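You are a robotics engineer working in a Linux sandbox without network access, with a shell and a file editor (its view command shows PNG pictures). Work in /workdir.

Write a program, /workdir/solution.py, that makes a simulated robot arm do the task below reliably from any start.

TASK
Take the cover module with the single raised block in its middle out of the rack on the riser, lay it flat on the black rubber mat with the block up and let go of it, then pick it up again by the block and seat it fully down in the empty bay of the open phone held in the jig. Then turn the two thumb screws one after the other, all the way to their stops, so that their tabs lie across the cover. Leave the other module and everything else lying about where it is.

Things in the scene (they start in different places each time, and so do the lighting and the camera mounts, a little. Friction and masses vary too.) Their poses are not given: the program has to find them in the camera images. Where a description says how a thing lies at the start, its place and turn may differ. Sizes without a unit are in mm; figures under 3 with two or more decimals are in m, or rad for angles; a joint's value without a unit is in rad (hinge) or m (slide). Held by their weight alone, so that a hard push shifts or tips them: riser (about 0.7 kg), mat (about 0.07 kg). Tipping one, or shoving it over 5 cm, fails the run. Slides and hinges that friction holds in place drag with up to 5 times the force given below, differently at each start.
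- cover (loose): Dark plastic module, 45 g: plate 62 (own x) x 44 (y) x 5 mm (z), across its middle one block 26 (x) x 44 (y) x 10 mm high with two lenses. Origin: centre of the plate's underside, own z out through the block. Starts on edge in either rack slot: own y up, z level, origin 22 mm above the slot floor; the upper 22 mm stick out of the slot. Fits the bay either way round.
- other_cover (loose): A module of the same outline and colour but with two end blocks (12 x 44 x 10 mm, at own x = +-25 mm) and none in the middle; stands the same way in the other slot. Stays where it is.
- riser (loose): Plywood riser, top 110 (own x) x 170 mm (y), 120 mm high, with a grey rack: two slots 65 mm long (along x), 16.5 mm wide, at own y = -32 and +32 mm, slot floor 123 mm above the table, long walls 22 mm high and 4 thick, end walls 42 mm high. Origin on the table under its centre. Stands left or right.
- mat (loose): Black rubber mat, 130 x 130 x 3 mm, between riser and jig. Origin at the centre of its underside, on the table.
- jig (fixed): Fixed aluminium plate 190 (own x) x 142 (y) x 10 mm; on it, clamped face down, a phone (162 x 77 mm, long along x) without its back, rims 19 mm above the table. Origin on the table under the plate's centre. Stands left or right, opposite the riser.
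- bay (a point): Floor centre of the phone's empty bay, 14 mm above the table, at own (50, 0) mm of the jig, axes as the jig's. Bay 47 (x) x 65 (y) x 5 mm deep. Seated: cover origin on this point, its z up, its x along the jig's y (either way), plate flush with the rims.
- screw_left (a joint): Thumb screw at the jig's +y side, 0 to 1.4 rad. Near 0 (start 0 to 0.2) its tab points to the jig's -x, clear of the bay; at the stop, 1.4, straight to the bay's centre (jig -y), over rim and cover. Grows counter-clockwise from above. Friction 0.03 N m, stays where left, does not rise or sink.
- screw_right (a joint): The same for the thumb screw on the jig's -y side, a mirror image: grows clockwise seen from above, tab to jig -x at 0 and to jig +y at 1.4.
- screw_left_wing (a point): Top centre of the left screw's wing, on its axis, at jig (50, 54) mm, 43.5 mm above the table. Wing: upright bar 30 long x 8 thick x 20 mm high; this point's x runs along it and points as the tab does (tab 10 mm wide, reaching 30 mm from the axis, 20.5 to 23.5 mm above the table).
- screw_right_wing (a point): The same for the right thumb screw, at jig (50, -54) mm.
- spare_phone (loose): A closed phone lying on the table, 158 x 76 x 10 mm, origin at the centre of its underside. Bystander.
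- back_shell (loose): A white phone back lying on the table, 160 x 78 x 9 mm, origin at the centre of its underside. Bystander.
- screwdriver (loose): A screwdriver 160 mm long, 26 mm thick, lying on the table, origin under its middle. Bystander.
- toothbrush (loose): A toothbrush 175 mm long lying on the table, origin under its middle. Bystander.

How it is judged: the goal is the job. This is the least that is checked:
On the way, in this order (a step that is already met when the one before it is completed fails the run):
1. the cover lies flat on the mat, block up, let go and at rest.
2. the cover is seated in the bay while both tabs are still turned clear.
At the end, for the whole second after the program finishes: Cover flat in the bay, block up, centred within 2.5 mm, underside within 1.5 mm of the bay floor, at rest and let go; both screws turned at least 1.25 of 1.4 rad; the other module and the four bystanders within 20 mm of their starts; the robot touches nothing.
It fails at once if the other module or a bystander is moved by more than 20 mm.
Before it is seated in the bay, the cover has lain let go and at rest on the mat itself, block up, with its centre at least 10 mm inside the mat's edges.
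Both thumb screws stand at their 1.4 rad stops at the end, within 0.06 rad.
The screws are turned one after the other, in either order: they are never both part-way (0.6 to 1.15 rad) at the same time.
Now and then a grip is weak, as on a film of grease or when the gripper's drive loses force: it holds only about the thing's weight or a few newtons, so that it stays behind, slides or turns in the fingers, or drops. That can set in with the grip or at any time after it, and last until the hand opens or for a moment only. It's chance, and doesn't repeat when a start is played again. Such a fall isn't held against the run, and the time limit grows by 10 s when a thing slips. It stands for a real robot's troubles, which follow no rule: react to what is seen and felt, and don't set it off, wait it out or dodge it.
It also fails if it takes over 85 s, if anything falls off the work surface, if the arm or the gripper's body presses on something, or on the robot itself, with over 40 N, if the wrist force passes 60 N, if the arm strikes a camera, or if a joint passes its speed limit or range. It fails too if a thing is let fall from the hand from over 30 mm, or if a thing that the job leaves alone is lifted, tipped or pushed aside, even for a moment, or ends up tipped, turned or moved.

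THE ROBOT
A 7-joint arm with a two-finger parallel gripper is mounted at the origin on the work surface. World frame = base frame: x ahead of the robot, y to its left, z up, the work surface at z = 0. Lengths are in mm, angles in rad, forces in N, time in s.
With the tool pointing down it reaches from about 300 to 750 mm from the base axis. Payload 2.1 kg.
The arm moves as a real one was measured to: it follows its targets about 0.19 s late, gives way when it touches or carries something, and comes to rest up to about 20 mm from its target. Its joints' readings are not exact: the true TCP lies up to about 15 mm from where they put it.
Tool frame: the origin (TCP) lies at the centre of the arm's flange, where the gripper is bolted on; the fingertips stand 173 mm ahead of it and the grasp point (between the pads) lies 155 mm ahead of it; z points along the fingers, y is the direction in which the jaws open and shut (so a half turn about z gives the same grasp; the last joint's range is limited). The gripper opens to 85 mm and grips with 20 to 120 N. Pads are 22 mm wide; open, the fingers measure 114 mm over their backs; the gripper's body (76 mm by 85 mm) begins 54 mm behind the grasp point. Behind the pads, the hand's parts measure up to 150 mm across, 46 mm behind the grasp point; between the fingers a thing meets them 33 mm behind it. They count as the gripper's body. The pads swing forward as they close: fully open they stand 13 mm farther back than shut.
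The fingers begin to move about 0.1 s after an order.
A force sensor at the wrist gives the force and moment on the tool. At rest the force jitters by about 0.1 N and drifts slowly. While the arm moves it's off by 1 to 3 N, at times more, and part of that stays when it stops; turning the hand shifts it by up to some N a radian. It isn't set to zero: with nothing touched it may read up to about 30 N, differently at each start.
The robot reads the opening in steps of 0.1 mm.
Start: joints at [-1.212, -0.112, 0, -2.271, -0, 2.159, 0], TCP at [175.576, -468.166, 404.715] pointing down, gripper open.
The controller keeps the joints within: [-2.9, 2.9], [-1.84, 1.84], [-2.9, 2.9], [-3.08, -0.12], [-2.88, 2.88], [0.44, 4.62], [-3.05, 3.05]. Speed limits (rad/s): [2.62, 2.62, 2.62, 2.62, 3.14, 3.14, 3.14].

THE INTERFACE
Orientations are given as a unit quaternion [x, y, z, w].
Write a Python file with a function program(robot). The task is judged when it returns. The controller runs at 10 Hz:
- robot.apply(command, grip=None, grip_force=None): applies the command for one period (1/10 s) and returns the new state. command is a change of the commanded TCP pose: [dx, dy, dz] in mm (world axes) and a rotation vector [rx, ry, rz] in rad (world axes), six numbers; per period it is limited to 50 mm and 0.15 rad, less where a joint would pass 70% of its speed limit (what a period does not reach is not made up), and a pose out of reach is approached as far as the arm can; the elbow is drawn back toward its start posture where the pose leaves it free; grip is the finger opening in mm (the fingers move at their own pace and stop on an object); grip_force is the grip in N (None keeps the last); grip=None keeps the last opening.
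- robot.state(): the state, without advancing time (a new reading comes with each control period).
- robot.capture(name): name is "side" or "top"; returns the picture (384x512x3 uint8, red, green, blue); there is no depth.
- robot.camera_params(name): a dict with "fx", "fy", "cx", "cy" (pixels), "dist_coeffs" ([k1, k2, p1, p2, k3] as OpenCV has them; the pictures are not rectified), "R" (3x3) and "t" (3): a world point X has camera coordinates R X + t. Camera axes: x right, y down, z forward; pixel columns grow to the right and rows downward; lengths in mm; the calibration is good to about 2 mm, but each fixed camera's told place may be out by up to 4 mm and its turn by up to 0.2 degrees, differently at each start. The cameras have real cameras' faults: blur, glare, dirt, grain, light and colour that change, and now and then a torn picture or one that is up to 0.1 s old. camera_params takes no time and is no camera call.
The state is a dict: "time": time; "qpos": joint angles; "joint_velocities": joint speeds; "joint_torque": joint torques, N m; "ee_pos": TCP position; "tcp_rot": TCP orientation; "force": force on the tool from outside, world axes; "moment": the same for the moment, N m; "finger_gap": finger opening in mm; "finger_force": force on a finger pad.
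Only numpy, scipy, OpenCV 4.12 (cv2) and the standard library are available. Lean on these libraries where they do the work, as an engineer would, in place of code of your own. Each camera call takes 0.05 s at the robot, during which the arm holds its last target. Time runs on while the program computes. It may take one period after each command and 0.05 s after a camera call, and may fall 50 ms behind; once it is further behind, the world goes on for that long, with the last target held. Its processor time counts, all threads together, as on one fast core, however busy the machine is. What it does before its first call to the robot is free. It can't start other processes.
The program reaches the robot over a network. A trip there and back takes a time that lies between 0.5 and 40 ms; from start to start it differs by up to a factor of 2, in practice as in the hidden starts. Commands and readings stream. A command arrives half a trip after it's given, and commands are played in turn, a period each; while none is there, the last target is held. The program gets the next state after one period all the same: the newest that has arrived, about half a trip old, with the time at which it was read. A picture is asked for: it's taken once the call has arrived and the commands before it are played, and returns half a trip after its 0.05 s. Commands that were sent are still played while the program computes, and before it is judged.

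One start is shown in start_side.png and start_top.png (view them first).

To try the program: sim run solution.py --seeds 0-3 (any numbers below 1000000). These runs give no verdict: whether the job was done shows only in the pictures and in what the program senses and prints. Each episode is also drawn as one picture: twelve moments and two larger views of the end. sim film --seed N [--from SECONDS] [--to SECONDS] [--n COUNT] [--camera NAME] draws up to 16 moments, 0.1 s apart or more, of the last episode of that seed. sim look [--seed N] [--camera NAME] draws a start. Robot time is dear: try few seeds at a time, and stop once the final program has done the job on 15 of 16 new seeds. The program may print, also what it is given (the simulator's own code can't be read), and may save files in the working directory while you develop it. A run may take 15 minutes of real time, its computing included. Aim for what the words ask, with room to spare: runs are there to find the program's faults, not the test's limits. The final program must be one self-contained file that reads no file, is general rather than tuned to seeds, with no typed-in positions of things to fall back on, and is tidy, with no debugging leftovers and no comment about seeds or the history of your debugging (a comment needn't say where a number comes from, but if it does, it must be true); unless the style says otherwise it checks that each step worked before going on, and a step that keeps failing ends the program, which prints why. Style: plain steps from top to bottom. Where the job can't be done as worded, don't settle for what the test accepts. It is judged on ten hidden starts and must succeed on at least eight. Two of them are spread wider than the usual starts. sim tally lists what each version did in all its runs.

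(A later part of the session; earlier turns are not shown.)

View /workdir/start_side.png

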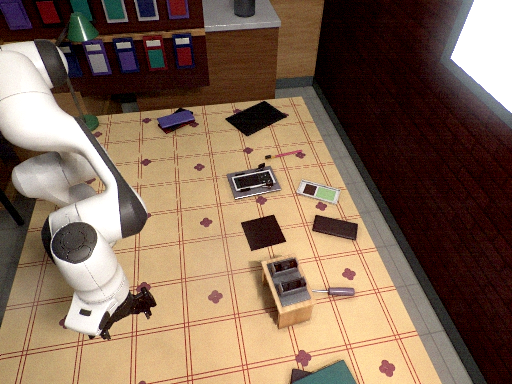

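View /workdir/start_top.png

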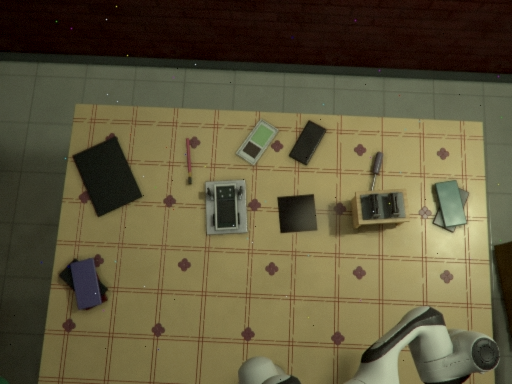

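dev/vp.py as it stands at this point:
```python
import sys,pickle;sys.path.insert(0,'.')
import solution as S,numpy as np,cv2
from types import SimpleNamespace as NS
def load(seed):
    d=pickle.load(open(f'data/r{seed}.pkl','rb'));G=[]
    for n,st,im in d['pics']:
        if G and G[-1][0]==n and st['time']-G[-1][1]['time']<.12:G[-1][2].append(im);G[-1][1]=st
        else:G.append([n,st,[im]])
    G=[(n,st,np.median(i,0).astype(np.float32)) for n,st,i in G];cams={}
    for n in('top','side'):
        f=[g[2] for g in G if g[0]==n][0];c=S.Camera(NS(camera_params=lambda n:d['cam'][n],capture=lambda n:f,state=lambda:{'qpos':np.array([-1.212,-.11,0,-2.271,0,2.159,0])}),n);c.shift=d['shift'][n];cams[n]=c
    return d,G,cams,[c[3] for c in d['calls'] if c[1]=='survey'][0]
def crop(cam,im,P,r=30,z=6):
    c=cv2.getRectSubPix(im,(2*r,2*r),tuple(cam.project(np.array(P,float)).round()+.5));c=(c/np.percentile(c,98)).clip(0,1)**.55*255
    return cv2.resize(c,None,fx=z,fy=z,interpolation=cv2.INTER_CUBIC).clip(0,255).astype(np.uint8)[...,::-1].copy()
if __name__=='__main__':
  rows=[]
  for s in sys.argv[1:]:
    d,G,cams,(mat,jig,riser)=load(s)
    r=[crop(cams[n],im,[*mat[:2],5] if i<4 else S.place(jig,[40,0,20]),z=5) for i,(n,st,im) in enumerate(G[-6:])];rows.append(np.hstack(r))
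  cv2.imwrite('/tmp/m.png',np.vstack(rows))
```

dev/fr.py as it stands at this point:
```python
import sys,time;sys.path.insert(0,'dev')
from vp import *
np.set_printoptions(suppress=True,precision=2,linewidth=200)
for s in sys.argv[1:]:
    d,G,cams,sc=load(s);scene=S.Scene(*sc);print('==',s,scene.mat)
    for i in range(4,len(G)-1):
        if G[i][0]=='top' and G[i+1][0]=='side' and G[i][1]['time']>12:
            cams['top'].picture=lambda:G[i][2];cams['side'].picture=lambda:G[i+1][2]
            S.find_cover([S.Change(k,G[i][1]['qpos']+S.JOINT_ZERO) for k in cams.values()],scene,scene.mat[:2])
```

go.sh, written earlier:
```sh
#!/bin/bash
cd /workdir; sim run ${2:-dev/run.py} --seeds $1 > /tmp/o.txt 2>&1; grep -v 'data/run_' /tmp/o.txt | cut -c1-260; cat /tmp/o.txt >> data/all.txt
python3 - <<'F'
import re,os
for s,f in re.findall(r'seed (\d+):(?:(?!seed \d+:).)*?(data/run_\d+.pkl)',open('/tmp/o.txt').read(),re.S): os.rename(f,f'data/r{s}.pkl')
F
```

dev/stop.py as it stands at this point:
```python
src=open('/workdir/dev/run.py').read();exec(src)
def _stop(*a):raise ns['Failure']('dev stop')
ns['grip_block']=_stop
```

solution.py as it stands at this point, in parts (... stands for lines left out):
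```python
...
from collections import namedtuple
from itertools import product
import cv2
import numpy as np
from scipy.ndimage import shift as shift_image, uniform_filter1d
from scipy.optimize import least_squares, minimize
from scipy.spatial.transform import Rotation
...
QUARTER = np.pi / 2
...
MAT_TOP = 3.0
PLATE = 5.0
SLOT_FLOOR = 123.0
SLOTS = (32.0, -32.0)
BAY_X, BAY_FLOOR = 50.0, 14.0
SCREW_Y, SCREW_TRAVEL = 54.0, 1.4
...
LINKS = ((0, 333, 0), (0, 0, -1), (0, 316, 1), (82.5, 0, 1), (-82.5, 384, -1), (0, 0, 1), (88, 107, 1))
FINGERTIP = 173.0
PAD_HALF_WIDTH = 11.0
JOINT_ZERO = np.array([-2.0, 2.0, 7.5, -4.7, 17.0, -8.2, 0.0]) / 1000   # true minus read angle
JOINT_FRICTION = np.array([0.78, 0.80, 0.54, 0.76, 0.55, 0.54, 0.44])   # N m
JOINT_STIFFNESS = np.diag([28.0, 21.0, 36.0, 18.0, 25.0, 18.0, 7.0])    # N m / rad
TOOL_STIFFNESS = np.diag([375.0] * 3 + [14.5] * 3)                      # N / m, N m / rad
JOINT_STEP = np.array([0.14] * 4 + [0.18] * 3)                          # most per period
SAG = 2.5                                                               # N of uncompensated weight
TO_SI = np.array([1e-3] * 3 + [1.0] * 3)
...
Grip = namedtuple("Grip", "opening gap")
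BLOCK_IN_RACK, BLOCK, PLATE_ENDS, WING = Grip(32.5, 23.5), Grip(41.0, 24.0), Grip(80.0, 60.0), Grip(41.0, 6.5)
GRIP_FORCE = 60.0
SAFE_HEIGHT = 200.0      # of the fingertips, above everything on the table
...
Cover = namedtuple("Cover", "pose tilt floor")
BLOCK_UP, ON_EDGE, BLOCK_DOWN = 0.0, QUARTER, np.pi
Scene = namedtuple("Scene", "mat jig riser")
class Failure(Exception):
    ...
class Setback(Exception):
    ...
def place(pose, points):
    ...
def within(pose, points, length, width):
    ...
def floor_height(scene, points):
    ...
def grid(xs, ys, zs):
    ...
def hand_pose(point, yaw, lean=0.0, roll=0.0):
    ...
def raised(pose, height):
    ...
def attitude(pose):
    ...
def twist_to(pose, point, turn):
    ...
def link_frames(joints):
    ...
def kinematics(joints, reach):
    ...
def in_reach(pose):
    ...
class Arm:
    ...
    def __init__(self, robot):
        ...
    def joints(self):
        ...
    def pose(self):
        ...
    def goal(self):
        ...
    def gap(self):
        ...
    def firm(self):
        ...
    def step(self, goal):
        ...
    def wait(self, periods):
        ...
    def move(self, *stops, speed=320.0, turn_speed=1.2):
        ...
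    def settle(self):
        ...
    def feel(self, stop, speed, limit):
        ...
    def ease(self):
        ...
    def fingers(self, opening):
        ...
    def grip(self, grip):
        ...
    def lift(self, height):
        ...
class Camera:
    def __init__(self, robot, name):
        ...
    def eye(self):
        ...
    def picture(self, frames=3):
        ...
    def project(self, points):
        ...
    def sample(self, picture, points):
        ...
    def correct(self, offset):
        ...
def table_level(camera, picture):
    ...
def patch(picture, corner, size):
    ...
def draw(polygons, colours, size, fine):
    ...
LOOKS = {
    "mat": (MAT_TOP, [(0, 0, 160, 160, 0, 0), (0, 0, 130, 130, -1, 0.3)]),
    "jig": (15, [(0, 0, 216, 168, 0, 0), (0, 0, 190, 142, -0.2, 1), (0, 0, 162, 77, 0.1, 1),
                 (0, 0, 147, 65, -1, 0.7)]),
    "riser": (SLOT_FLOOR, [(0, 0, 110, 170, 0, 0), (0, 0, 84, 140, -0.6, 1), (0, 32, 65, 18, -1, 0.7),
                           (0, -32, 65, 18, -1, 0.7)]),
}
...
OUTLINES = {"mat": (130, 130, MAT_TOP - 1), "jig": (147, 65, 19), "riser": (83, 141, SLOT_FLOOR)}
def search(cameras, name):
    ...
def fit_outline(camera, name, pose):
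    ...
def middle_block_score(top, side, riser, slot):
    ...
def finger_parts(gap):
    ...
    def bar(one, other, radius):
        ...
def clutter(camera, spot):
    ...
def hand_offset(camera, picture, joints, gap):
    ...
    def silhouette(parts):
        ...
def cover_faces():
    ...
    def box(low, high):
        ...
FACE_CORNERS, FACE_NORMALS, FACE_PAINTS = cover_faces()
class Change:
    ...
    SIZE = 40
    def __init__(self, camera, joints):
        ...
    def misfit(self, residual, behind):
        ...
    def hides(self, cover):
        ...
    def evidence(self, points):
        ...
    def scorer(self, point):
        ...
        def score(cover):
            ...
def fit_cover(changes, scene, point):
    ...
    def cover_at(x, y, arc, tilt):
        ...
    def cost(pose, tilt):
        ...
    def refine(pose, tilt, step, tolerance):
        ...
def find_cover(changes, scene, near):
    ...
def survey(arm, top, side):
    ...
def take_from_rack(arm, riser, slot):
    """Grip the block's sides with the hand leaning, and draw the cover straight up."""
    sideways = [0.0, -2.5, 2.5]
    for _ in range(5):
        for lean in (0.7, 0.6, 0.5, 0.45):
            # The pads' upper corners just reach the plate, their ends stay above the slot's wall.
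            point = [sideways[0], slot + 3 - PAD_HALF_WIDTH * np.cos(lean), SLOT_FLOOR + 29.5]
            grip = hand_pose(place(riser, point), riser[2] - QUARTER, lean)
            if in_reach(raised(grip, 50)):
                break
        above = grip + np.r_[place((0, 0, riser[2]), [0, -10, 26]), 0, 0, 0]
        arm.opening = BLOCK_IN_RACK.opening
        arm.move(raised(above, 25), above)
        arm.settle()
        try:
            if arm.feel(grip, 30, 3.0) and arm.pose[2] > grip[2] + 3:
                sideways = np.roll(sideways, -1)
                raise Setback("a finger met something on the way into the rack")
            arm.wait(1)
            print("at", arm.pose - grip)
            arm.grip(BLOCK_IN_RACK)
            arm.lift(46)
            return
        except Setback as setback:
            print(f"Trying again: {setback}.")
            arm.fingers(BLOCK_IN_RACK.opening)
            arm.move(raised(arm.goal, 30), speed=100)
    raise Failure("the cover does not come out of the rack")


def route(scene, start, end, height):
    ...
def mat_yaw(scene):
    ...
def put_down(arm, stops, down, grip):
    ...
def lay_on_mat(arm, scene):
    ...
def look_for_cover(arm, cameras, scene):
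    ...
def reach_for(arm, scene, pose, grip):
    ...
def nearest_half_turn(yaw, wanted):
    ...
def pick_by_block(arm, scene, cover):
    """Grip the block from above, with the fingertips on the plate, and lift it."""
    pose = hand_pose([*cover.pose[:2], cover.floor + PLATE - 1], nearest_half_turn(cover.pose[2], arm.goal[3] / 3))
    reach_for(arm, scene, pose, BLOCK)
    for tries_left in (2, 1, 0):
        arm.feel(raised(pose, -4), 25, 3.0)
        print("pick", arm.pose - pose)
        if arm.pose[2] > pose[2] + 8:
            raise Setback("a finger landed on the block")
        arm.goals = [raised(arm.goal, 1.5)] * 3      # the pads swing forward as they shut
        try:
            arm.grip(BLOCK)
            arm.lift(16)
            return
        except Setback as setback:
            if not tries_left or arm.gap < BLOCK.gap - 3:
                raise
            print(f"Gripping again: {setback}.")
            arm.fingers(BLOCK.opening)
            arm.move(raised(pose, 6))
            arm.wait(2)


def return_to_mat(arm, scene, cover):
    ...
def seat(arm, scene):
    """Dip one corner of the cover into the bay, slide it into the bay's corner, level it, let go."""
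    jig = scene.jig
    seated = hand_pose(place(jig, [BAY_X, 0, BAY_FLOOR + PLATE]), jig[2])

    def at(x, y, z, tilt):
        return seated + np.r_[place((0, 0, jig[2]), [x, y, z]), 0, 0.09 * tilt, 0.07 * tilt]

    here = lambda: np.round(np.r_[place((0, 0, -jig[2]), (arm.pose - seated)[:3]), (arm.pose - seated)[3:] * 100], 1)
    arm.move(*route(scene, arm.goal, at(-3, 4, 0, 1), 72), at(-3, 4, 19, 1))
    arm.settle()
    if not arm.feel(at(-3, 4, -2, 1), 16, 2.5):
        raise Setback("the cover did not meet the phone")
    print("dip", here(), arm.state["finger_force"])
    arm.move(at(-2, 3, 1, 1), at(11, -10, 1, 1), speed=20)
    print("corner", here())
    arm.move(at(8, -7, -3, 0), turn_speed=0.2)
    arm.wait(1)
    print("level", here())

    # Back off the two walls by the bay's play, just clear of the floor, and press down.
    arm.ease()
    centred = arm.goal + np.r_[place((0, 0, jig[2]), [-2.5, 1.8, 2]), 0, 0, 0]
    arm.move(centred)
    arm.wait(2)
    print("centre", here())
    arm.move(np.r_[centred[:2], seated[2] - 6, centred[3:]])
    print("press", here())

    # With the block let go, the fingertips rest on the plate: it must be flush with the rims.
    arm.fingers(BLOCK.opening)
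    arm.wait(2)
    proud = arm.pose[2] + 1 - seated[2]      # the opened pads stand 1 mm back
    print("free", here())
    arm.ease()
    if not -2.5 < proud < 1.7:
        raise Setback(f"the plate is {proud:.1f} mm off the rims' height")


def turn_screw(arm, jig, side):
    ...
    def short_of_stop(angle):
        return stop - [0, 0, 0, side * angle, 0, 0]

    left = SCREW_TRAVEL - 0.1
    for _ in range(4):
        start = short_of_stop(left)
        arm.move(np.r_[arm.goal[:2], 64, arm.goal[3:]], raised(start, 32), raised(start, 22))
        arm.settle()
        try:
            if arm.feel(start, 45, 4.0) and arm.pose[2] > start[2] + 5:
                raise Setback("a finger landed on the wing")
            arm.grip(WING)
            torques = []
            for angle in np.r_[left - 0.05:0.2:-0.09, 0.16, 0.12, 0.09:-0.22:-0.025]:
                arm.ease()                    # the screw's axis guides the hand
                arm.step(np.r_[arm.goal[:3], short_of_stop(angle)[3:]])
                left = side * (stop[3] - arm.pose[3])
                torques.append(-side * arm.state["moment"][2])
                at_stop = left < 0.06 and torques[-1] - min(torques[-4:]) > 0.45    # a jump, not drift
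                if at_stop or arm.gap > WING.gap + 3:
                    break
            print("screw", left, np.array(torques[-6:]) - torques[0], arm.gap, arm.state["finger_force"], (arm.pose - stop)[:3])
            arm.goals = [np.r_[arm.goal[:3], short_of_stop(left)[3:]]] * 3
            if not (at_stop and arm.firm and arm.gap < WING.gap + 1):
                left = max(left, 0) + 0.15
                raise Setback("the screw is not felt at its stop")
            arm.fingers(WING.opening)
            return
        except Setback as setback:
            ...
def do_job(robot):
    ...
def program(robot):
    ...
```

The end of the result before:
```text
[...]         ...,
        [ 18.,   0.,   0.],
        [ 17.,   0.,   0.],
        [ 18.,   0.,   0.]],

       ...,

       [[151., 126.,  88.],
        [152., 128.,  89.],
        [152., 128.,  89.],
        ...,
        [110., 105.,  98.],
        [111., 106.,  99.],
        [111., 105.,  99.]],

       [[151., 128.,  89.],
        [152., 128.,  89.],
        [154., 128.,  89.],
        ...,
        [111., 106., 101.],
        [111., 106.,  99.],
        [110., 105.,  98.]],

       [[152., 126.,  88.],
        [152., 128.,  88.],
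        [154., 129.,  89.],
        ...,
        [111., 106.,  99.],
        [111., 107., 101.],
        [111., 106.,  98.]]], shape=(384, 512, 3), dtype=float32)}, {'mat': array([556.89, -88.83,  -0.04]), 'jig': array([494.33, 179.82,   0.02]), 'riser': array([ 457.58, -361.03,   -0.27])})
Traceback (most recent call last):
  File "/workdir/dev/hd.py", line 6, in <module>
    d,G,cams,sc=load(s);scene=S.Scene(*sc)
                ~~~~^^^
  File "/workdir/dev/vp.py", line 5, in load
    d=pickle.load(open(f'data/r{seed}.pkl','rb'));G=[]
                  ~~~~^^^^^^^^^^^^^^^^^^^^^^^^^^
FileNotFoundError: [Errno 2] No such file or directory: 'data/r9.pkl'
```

```bash
cd /workdir && cp solution.py dev/sol_dbg.py && python3 - <<'F'
import re
s=open('solution.py').read()
keep=('Trying again','Gripping again','Done:','Stopped:')
out=[l for l in s.split('\n') if not ((l.strip().startswith('print(') and not any(k in l for k in keep)) or l.strip().startswith('here = lambda'))]
open('solution.py','w').write('\n'.join(out))
F
diff dev/sol_dbg.py solution.py | cut -c1-110; awk 'length>115{print FILENAME": "FNR": "length}' solution.py; python3 -m pyflakes solution.py 2>&1 | head
cat > dev/fin.sh <<'F'
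#!/bin/bash
cd /workdir; sim run solution.py --seeds $1 2>&1 | tee -a data/final.txt | cut -c1-260
F
chmod +x dev/fin.sh
cat > dev/off.py <<'F'
exec(open('/workdir/dev/run.py').read())
_s=ns['seat'];n=[0]
def seat(arm,scene):
    n[0]+=1
    if n[0]==1:scene=scene._replace(jig=scene.jig+[-16,0,0])
    return _s(arm,scene)
ns['seat']=seat
F
dev/go.sh 22 dev/off.py
```

```text
579d578
<     print("fits", point, [round(-f[0]) for f in fits], [round(score(cover_at(*pose, tilt))) for score in sco
625d623
<         print("hand", by_side, side_misfit, by_top, top_misfit)
653d650
<             print("at", arm.pose - grip)
683d679
<     print("put", arm.pose - down, arm.state["finger_force"])
733d728
<         print("pick", arm.pose - pose)
784d778
<     here = lambda: np.round(np.r_[place((0, 0, -jig[2]), (arm.pose - seated)[:3]), (arm.pose - seated)[3:] *
789d782
<     print("dip", here(), arm.state["finger_force"])
791d783
<     print("corner", here())
794d785
<     print("level", here())
801d791
<     print("centre", here())
803d792
<     print("press", here())
809d797
<     print("free", here())
840d827
<             print("screw", left, np.array(torques[-6:]) - torques[0], arm.gap, arm.state["finger_force"], (a
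858d844
<     print(scene, [middle_block_score(top, side, scene.riser, slot) for slot in SLOTS])
solution.py: 454: 117
solution.py: 484: 116
seed 22: ran (22.72 s, 2.87 s of it while the program computed)
  peaks (forces smoothed over 0.04 s; joint_speed as a share of its limit): {'wrist_N': 4.15, 'joint_speed': 0.62}
  printed:
    21.4 Stopped: the cover is nowhere to be seen.
seed 22 drawn, picture: /workdir/pics/film_49_22.png
1 run
```

View /workdir/pics/film_49_22.png

```bash
cd /workdir && ls -t data | head -3; cat dev/lg.py; python3 dev/lg.py 22 8 18 | cut -c1-170
```

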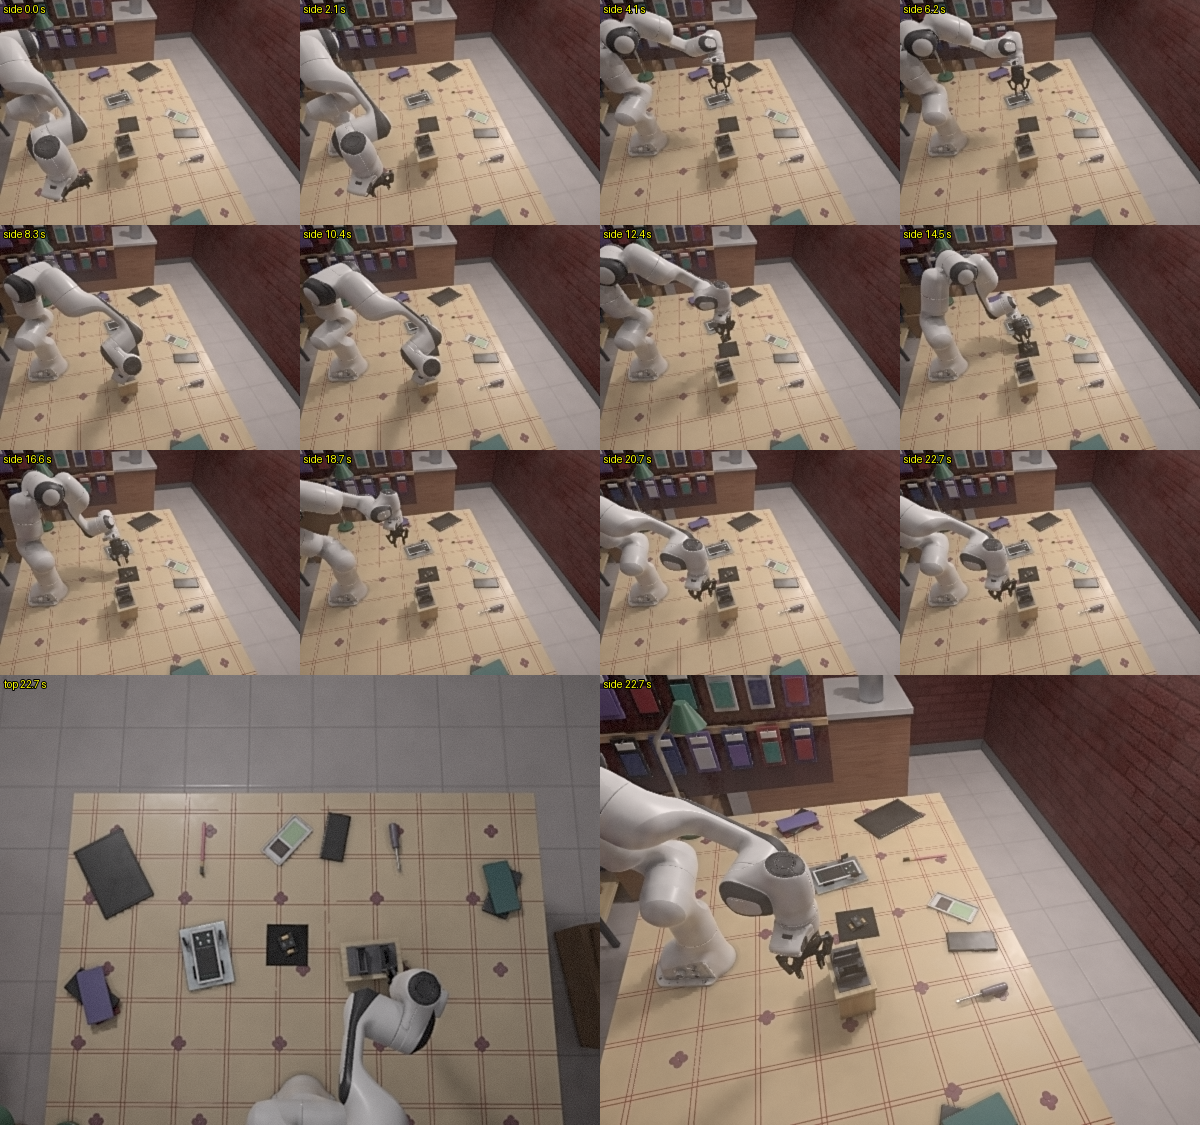

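```text
all.txt
r22.pkl
p10.pkl
import sys,pickle;sys.path.insert(0,'.')
import solution as S,numpy as np
np.set_printoptions(suppress=True,precision=1,linewidth=220,formatter={'float':lambda x:'%6.1f'%x})
d=pickle.load(open(f'data/r{sys.argv[1]}.pkl','rb'));t0,t1=map(float,sys.argv[2:4]);f0=None
for st,g,grip in d['log']:
    if t0<=st['time']<=t1:
        if f0 is None:f0=st['force'];m0=st['moment']
        p,R,_=S.kinematics(st['qpos']+S.JOINT_ZERO,173);e=-S.twist_to(g,p,R)
        print('%.1f'%st['time'],g[:3],e[:3],e[3:]*100,'F',st['force']-f0,'M',(st['moment']-m0)*10,'%.1f %.0f'%(st['finger_gap'],st['finger_force']),grip)
8.0 [ 398.4 -180.6  178.5] [   1.6   -2.9   -0.4] [  -0.7   -0.2   -0.4] F [   0.0    0.0    0.0] M [   0.0    0.0    0.0] 32.5 0 32.5
8.1 [ 398.4 -180.6  178.5] [   1.3   -2.2   -0.6] [  -0.5   -0.2   -0.2] F [   0.4    0.1   -0.1] M [   0.0   -0.1   -0.1] 32.5 0 32.5
8.2 [ 398.4 -180.6  178.5] [   1.4   -1.3   -0.6] [  -0.4   -0.2    0.0] F [   0.4    0.1    0.1] M [   0.0   -0.2   -0.2] 32.5 0 32.5
8.3 [ 398.3 -179.6  175.9] [   1.4   -1.8    2.2] [  -0.2   -0.1    0.1] F [   0.8   -0.0   -0.1] M [   0.0   -0.2   -0.1] 32.5 0 32.5
8.4 [ 398.2 -178.6  173.3] [   1.6   -2.6    4.0] [  -0.2   -0.3    0.0] F [   0.2   -0.3   -0.1] M [  -0.0   -0.2   -0.2] 32.5 0 32.5
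8.5 [ 398.1 -177.7  170.7] [   1.6   -3.1    4.1] [  -0.2   -0.4   -0.2] F [   0.3   -0.6   -0.4] M [  -0.2   -0.1   -0.2] 32.5 0 32.5
8.6 [ 398.0 -176.7  168.1] [   1.0   -2.8    4.2] [  -0.2   -0.3   -0.1] F [   0.3    0.5    0.1] M [  -0.1   -0.1   -0.0] 32.5 0 32.5
8.7 [ 397.9 -175.7  165.5] [   0.6   -2.5    4.6] [  -0.2   -0.2    0.0] F [   0.3   -0.0    0.4] M [   0.0   -0.0   -0.0] 32.5 0 32.5
8.8 [ 397.8 -174.7  162.9] [   0.9   -2.4    5.2] [  -0.3   -0.3    0.1] F [   1.0   -0.5    0.0] M [  -0.1   -0.2   -0.3] 32.5 0 32.5
8.9 [ 397.7 -173.7  160.3] [   1.0   -2.4    5.7] [  -0.3   -0.4   -0.0] F [   0.9   -0.1   -0.1] M [   0.0   -0.2   -0.2] 32.5 0 32.5
9.0 [ 397.6 -172.7  157.7] [   0.8   -2.4    6.0] [  -0.3   -0.4   -0.1] F [   0.8    0.2   -0.1] M [   0.0   -0.2   -0.1] 32.5 0 32.5
9.1 [ 397.6 -171.7  155.1] [   0.6   -2.4    5.9] [  -0.3   -0.3   -0.1] F [   0.7   -0.2    0.3] M [   0.1   -0.2   -0.1] 32.5 0 32.5
9.2 [ 397.5 -170.7  152.5] [   0.5   -2.3    5.7] [  -0.3   -0.2   -0.2] F [   1.1    0.0    0.2] M [  -0.0   -0.2   -0.1] 32.5 0 32.5
9.3 [ 397.5 -170.7  152.5] [   0.5   -1.3    3.0] [  -0.3   -0.1   -0.2] F [   0.8   -0.0   -0.3] M [  -0.3   -0.2   -0.1] 32.5 0 32.5
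9.4 [ 397.5 -170.7  152.5] [   0.3   -0.3    2.0] [  -0.0    0.0   -0.0] F [   0.8   -0.3   -0.1] M [  -0.2   -0.4   -0.1] 32.5 0 32.5
9.5 [ 397.5 -170.7  152.5] [   0.1   -0.1    1.8] [   0.0    0.0    0.2] F [   0.8   -0.1   -0.2] M [  -0.2   -0.4   -0.1] 32.5 0 32.5
9.6 [ 397.5 -170.7  152.5] [   0.3   -0.5    1.5] [  -0.0   -0.1    0.1] F [   0.9   -0.2   -0.1] M [  -0.1   -0.3   -0.1] 32.5 0 32.5
9.7 [ 397.5 -170.7  152.5] [   0.5   -0.8    0.6] [  -0.2   -0.3   -0.0] F [   0.4   -0.3    0.2] M [  -0.1   -0.2   -0.1] 32.5 0 32.5
9.8 [ 397.5 -170.7  152.5] [   0.2   -0.5    0.1] [  -0.2   -0.1   -0.0] F [   0.2   -0.3    0.1] M [   0.0   -0.1   -0.1] 32.5 0 0.0
9.9 [ 397.5 -170.7  152.5] [   0.2   -0.3    0.4] [  -0.1   -0.1   -0.0] F [   1.0   -0.3   -0.0] M [  -0.6   -0.6   -0.3] 23.4 59 0.0
10.0 [ 397.5 -170.7  152.5] [  -0.1   -0.2    0.3] [  -0.1   -0.0    0.0] F [   0.7   -0.1   -0.2] M [  -0.6   -0.2   -0.1] 23.4 59 0.0
10.1 [ 397.5 -170.7  153.5] [  -0.1   -0.1   -0.7] [  -0.0   -0.0    0.0] F [   1.0   -0.3   -0.0] M [  -0.9   -0.7   -0.5] 23.4 59 0.0
10.2 [ 397.5 -170.7  155.5] [  -0.2   -0.2   -2.6] [   0.0    0.0    0.0] F [   0.7    0.0   -0.7] M [  -1.3   -0.5   -0.2] 23.4 59 0.0
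10.3 [ 397.5 -170.7  158.5] [  -0.1   -0.4   -5.4] [   0.0    0.0    0.0] F [   0.4   -0.4   -0.6] M [  -1.1   -0.4   -0.1] 23.4 59 0.0
10.4 [ 397.5 -170.7  162.5] [   0.4   -0.5   -8.1] [  -0.0    0.1    0.1] F [   0.4    0.0   -1.3] M [  -1.2   -0.4   -0.2] 23.4 59 0.0
10.5 [ 397.5 -170.7  168.5] [   0.9   -0.4  -11.3] [   0.1    0.1    0.1] F [   0.5   -0.1   -1.0] M [  -1.2   -0.3   -0.2] 23.4 59 0.0
10.6 [ 397.5 -170.7  174.5] [   1.1   -0.4  -12.7] [   0.2    0.2    0.2] F [   0.1   -0.2   -1.4] M [  -1.0   -0.3   -0.1] 23.4 59 0.0
10.7 [ 397.5 -170.7  180.5] [   1.2   -0.6  -12.8] [   0.2    0.1    0.2] F [   0.7   -0.5   -0.6] M [  -1.1   -0.3   -0.1] 23.4 59 0.0
10.8 [ 397.5 -170.7  186.5] [   1.1   -0.8  -12.5] [   0.1    0.0    0.1] F [   0.3   -0.3   -0.5] M [  -1.0   -0.3   -0.1] 23.4 59 0.0
10.9 [ 397.5 -170.7  192.5] [   1.0   -0.8  -12.1] [   0.1   -0.1    0.1] F [   0.1   -0.4   -1.5] M [  -1.0   -0.2   -0.1] 23.4 59 0.0
11.0 [ 397.5 -170.7  198.5] [   0.8   -0.6  -12.0] [   0.1   -0.1    0.1] F [   0.1    0.4   -1.2] M [  -1.0   -0.3   -0.1] 23.4 59 0.0
11.1 [ 397.5 -170.7  199.7] [   0.8   -0.4   -7.3] [   0.0   -0.1    0.1] F [   0.9    0.1   -0.3] M [  -0.7   -0.2   -0.1] 23.4 59 0.0
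11.2 [ 397.5 -170.7  204.7] [   0.8   -0.5   -8.3] [   1.8   -0.0   -0.0] F [   0.5    0.2   -0.8] M [  -0.5   -0.1   -0.1] 23.4 59 0.0
11.3 [ 398.9 -165.5  209.4] [  -0.9   -6.4  -10.4] [   4.8    0.5   -0.9] F [  -0.1   -0.4   -1.1] M [  -1.0   -0.1    0.1] 23.4 59 0.0
11.4 [ 401.7 -155.3  213.8] [  -3.1  -15.9  -12.0] [   8.5    1.4   -2.3] F [   0.8   -1.1   -1.4] M [  -1.1    0.0    0.1] 23.4 59 0.0
11.5 [ 406.0 -139.9  218.0] [  -4.6  -26.6  -12.5] [  12.6    2.5   -4.0] F [   0.6   -1.9   -2.7] M [  -0.5   -0.2    0.0] 23.4 59 0.0
11.6 [ 411.7 -119.3  220.7] [  -5.8  -37.7  -11.3] [  16.6    3.9   -5.8] F [  -0.9   -1.4   -1.7] M [   0.4   -0.3   -0.1] 23.4 59 0.0
11.7 [ 418.9  -93.7  219.2] [  -6.5  -47.7   -5.9] [  18.3    5.3   -7.6] F [   1.0   -2.5   -0.3] M [   1.9   -0.3   -0.3] 23.4 59 0.0
11.8 [ 426.0  -68.0  217.8] [  -5.6  -50.1   -1.2] [  18.5    6.6   -8.5] F [   3.3   -1.9    0.7] M [   4.1   -0.6   -0.7] 23.4 59 0.0
11.9 [ 432.2  -45.3  211.5] [  -3.8  -43.9    6.4] [  16.1    7.1   -7.8] F [   1.7   -0.8    2.1] M [   7.2   -0.6   -1.1] 23.4 59 0.0
12.0 [ 437.4  -25.6  200.4] [  -2.9  -34.1   16.3] [  12.3    6.4   -6.3] F [   1.0    1.6    0.1] M [   9.9   -0.2   -1.6] 23.4 59 0.0
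12.1 [ 441.7   -8.9  184.3] [  -3.7  -25.6   26.8] [   8.3    4.9   -4.7] F [   1.7    0.8    1.1] M [  12.0    0.4   -1.8] 23.4 59 0.0
12.2 [ 445.1    4.7  163.3] [  -5.3  -20.2   37.0] [   4.5    3.0   -3.2] F [  -0.1    0.3    0.3] M [  13.0    1.4   -1.9] 23.4 59 0.0
12.3 [ 447.5   15.4  137.5] [  -6.6  -17.4   47.2] [   0.7    0.8   -1.5] F [   0.2   -1.0   -0.4] M [  13.3    1.8   -2.1] 23.4 59 0.0
12.4 [ 449.9   26.1  111.7] [  -7.4  -17.1   52.9] [  -0.5   -0.6   -0.8] F [  -0.9    0.5    0.8] M [  13.9    1.9   -2.1] 23.4 59 0.0
12.5 [ 451.7   34.8   90.8] [  -7.5  -18.4   49.9] [   0.7   -0.3   -0.3] F [  -0.6   -0.4    0.2] M [  13.5    2.1   -2.1] 23.4 59 0.0
12.6 [ 453.0   41.4   74.8] [  -6.5  -19.7   40.9] [   3.2    1.2   -0.0] F [   1.5   -1.8   -0.3] M [  13.5    1.8   -2.1] 23.4 59 0.0
12.7 [ 453.8   46.1   63.7] [  -4.6  -19.0   29.3] [   6.3    3.2    0.1] F [   1.7   -2.1    0.8] M [  13.9    1.4   -2.1] 23.4 59 0.0
12.8 [ 454.1   48.8   57.6] [  -3.6  -14.9   16.9] [   9.8    5.1    0.3] F [   1.2   -1.8   -2.0] M [  15.2    1.5   -2.2] 23.4 59 0.0
12.9 [ 453.8   49.5   56.4] [  -4.5   -8.8    5.0] [  13.7    7.1    0.4] F [   1.4   -0.7   -1.8] M [  17.1    1.8   -2.2] 23.4 59 0.0
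13.0 [ 453.5   50.2   55.2] [  -5.4   -3.2   -0.3] [  17.2    7.8    0.6] F [   0.7   -0.8   -1.3] M [  19.0    2.3   -2.4] 23.4 59 0.0
13.1 [ 453.3   50.9   54.0] [  -7.3   -0.5   -0.6] [  20.6    8.9    0.7] F [   0.0   -1.4   -1.7] M [  20.2    3.7   -2.8] 23.4 59 0.0
13.2 [ 453.0   51.6   52.8] [  -7.8   -1.0    1.8] [  23.1   10.4    0.4] F [   0.5   -1.2   -0.6] M [  21.5    3.7   -2.9] 23.4 59 0.0
13.3 [ 452.8   52.2   49.5] [  -6.6   -2.3    6.6] [  23.1   10.6    0.2] F [   0.9   -0.8    1.0] M [  23.1    3.7   -2.8] 23.4 59 0.0
13.4 [ 452.6   52.6   46.3] [  -5.8   -4.0    9.8] [  20.6    9.6   -0.1] F [   0.3   -1.6    0.9] M [  24.6    3.9   -2.9] 23.4 59 0.0
13.5 [ 452.5   52.9   43.5] [  -5.9   -5.0   11.4] [  15.3    7.5   -0.4] F [   0.3   -1.7   -0.2] M [  25.8    4.1   -3.1] 23.4 59 0.0
13.6 [ 452.4   53.0   40.8] [  -6.5   -2.5   10.3] [   9.2    4.8   -0.4] F [   0.5   -0.6   -0.2] M [  27.3    4.4   -3.2] 23.4 59 0.0
13.7 [ 452.4   53.0   38.4] [  -7.2    3.3    5.8] [   4.6    2.6    0.0] F [   0.1    0.7   -0.4] M [  29.3    5.1   -3.1] 23.4 59 0.0
13.8 [ 452.4   53.0   38.4] [  -6.8    6.5   -0.7] [   3.1    1.9    0.2] F [  -0.3    1.2   -1.1] M [  30.1    5.1   -3.1] 23.4 59 0.0
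13.9 [ 452.4   53.0   38.4] [  -4.5    3.9   -2.8] [   2.3    1.6   -0.1] F [   1.1   -0.6   -0.6] M [  29.2    4.9   -3.0] 23.4 59 0.0
14.0 [ 452.4   53.0   38.4] [  -2.0    0.6   -1.5] [   1.5    1.1   -0.5] F [   0.7   -1.6   -0.2] M [  28.6    4.5   -3.0] 23.4 59 0.0
14.1 [ 452.4   53.0   38.4] [  -0.7    0.4   -0.5] [   1.0    0.7   -0.4] F [   0.9   -1.1   -0.1] M [  28.9    4.6   -2.9] 23.4 59 0.0
14.2 [ 452.4   53.0   36.5] [  -0.5    1.5    1.8] [   0.7    0.3   -0.0] F [   0.2   -0.9   -0.1] M [  29.1    4.8   -3.0] 23.4 59 0.0
14.3 [ 452.4   53.0   34.6] [  -0.5    2.0    3.7] [   0.5    0.0    0.1] F [   0.7   -0.7   -0.4] M [  29.1    4.8   -3.0] 23.4 59 0.0
14.4 [ 452.4   53.0   32.8] [  -0.6    1.6    4.2] [   0.4   -0.1    0.1] F [   0.5   -1.2   -0.1] M [  29.1    4.8   -3.1] 23.4 59 0.0
14.5 [ 452.4   53.0   30.9] [  -0.7    0.8    4.1] [   0.3   -0.0   -0.0] F [   0.4   -1.0   -0.1] M [  29.1    4.8   -3.2] 23.4 59 0.0
14.6 [ 452.4   53.0   29.0] [  -0.6    0.4    4.0] [   0.3    0.1   -0.0] F [   1.3   -1.2   -0.4] M [  29.1    4.7   -3.0] 23.4 59 0.0
14.7 [ 452.4   53.0   27.1] [  -0.3    0.4    4.0] [   0.3    0.0   -0.0] F [   0.3   -0.8   -0.5] M [  29.3    4.7   -3.1] 23.4 59 0.0
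14.8 [ 452.4   53.0   25.2] [  -0.3    0.6    4.1] [   0.2    0.0    0.0] F [   0.8   -0.9   -0.2] M [  29.2    4.7   -3.0] 23.4 59 0.0
14.9 [ 452.4   53.0   23.4] [  -0.3    0.7    4.1] [   0.2   -0.0    0.1] F [   0.2   -1.0   -0.4] M [  29.2    4.8   -3.1] 23.4 59 0.0
15.0 [ 452.4   53.0   21.5] [  -0.3    0.6    4.2] [   0.2   -0.0    0.1] F [   0.6   -0.5   -0.5] M [  29.1    4.8   -3.0] 23.4 59 0.0
15.1 [ 452.4   53.0   19.6] [  -0.3    0.6    4.2] [   0.2   -0.0    0.1] F [   0.7   -1.1   -0.2] M [  29.2    4.7   -3.0] 23.4 59 0.0
15.2 [ 452.4   53.0   17.7] [  -0.2    0.5    4.2] [   0.2   -0.0    0.1] F [   1.2   -1.2   -0.3] M [  29.1    4.7   -3.0] 23.4 59 0.0
15.3 [ 452.4   53.0   15.8] [  -0.1    0.5    4.2] [   0.1   -0.0    0.1] F [   0.7   -0.8   -0.4] M [  29.2    4.8   -3.0] 23.4 59 0.0
15.4 [ 452.4   53.0   13.9] [  -0.1    0.5    4.2] [   0.1   -0.0    0.2] F [   0.6   -1.9    0.3] M [  29.2    4.7   -3.1] 23.4 59 0.0
15.5 [ 452.4   53.0   12.1] [   0.1    0.5    5.2] [  -0.0   -0.2    0.2] F [  -0.7   -1.2    2.4] M [  23.8    4.8   -5.9] 23.4 59 0.0
15.6 [ 452.5   53.5   17.3] [   0.2   -0.1    0.0] [  -0.3   -0.4    0.3] F [  -0.4   -1.0    2.0] M [  25.2    3.7   -4.2] 23.4 59 45.0
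15.7 [ 452.5   53.5   17.3] [  -0.5    0.5   -0.5] [  -0.0   -0.2    0.0] F [   0.7   -1.2    0.1] M [  28.3    4.5   -3.2] 36.8 0 45.0
15.8 [ 452.5   53.5   17.3] [  -1.2    0.7   -1.0] [   0.2    0.3   -0.1] F [   0.8   -1.2    0.0] M [  28.3    4.5   -3.1] 45.0 0 45.0
15.9 [ 452.5   53.5   17.3] [  -0.9    0.4   -0.8] [   0.2    0.3   -0.1] F [   0.6   -1.0    0.5] M [  28.2    4.3   -3.1] 45.0 0 45.0
16.0 [ 452.5   53.5   22.1] [  -0.3    0.1   -5.2] [   0.1    0.1   -0.0] F [   0.8   -0.9    0.1] M [  28.1    4.3   -3.1] 45.0 0 45.0
16.1 [ 452.5   53.5   31.6] [   0.1    0.1  -13.2] [  -0.1    0.1   -0.1] F [   0.2   -1.4   -0.2] M [  28.6    4.6   -3.1] 45.0 0 45.0
16.2 [ 448.8   55.8   44.5] [   4.4   -1.3  -21.4] [  -2.1   -0.5   -0.1] F [   1.0   -2.2   -0.6] M [  28.1    4.4   -3.1] 45.0 0 45.0
16.3 [ 441.4   60.3   60.8] [  11.2   -3.7  -30.1] [  -5.3   -1.6   -0.3] F [   1.2   -1.9   -0.5] M [  28.5    4.2   -2.8] 45.0 0 45.0
16.4 [ 430.4   67.0   80.5] [  18.5   -6.9  -39.6] [  -8.9   -2.3   -0.9] F [   0.0   -1.0   -1.5] M [  28.3    4.1   -2.9] 45.0 0 45.0
16.5 [ 415.6   76.0   98.8] [  26.7  -10.0  -43.4] [ -12.9   -3.1   -1.4] F [   1.1   -0.4   -0.1] M [  27.6    3.8   -2.9] 45.0 0 45.0
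16.6 [ 397.2   87.3  115.6] [  35.3  -11.9  -42.0] [ -17.0   -3.9   -1.7] F [   1.6    0.6   -1.3] M [  26.7    3.4   -2.6] 45.0 0 45.0
16.7 [ 378.8   98.5  132.5] [  39.5  -11.7  -39.1] [ -18.8   -3.8   -1.9] F [  -0.7    1.6    2.1] M [  25.5    3.2   -2.8] 45.0 0 45.0
16.8 [ 360.3  109.8  149.4] [  41.0  -12.4  -35.5] [ -19.4   -3.5   -1.9] F [   1.9    1.1   -0.9] M [  23.9    3.1   -2.7] 45.0 0 45.0
16.9 [ 341.9  121.0  166.2] [  41.8  -15.2  -32.2] [ -19.6   -3.5   -1.8] F [   0.6   -0.4   -1.2] M [  21.2    3.2   -2.9] 45.0 0 45.0
17.0 [ 327.1  130.0  179.8] [  40.5  -15.3  -26.7] [ -17.1   -3.6   -1.5] F [   0.6   -2.5    3.0] M [  19.2    2.9   -2.7] 45.0 0 45.0
17.1 [ 316.1  136.8  189.9] [  37.0  -13.2  -20.1] [ -13.2   -4.1   -1.1] F [   0.8   -1.7    0.6] M [  17.3    2.2   -2.4] 45.0 0 45.0
17.2 [ 308.7  141.3  196.6] [  27.6  -11.8  -13.0] [ -10.2   -3.2   -0.9] F [  -0.8   -3.4    1.5] M [  15.1    2.6   -2.4] 45.0 0 45.0
17.3 [ 305.0  143.5  200.0] [  17.0   -7.6   -5.4] [  -7.1   -2.1   -0.5] F [  -0.3   -1.0    0.7] M [  14.5    2.7   -2.2] 45.0 0 45.0
17.4 [ 305.0  143.5  200.0] [   8.5   -2.8    1.4] [  -3.5   -1.6   -0.0] F [  -0.9   -0.2   -0.4] M [  13.8    3.1   -2.1] 45.0 0 45.0
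17.5 [ 305.0  143.5  200.0] [   5.2   -2.3    3.1] [  -2.1   -1.9    0.2] F [   0.5   -0.5    0.2] M [  13.2    2.2   -2.1] 45.0 0 45.0
```

```bash
cd /workdir && cp solution.py dev/sol_clean.py && cat > dev/fr.py <<'F'
import sys,time;sys.path.insert(0,'dev')
from vp import *
np.set_printoptions(suppress=True,precision=2,linewidth=200)
f=S.fit_cover
def fc(ch,sc,p):
    r=f(ch,sc,p);print('  fit',p,r[0].pose,round(r[0].tilt,2),np.round(r[1]));return r
S.fit_cover=fc
if __name__=='__main__':
 for s in sys.argv[1:]:
    d,G,cams,sc=load(s);scene=S.Scene(*sc);print('==',s,scene.mat,scene.riser)
    for i in range(4,len(G)-1):
        if G[i][0]=='top' and G[i+1][0]=='side' and G[i][1]['time']>12:
            cams['top'].picture=lambda:G[i][2];cams['side'].picture=lambda:G[i+1][2]
            ch=[S.Change(k,G[i][1]['qpos']+S.JOINT_ZERO) for k in cams.values()]
            c=S.find_cover(ch,scene,scene.mat[:2]);print(G[i][1]['time'],c is not None,c and [k.hides(c) for k in ch])
            cv2.imwrite(f'/tmp/v{i}.png',np.hstack([(k.seen*(.4+.6*k.valid[...,None]))[...,::-1] for k in ch]).astype(np.uint8))
F
OMP_NUM_THREADS=1 python3 dev/fr.py 22; ls /tmp/v*.png
```

```text
== 22 [454.63  47.43  -0.01] [ 399.92 -197.16    0.09]
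  fit [444.  40.  13.] [458.31  45.2    1.59] 3.14 [21. 14.]
  fit [408. -48.  10.] [399.37 -40.11   1.65] 1.57 [-82.  17.]
  fit [476.  72.  13.] [478.55  68.83   1.19] 3.14 [-29.   3.]
17.6833 False None
  fit [444.  40.  13.] [457.5   45.24   1.6 ] 3.14 [23. 57.]
  fit [476.  72.  13.] [463.36  46.78  -1.85] 1.57 [ 1. 34.]
  fit [416. -48.  10.] [306.78 -72.38   4.45] 3.14 [0. 0.]
20.5417 False None
/tmp/v4.png
/tmp/v6.png
```

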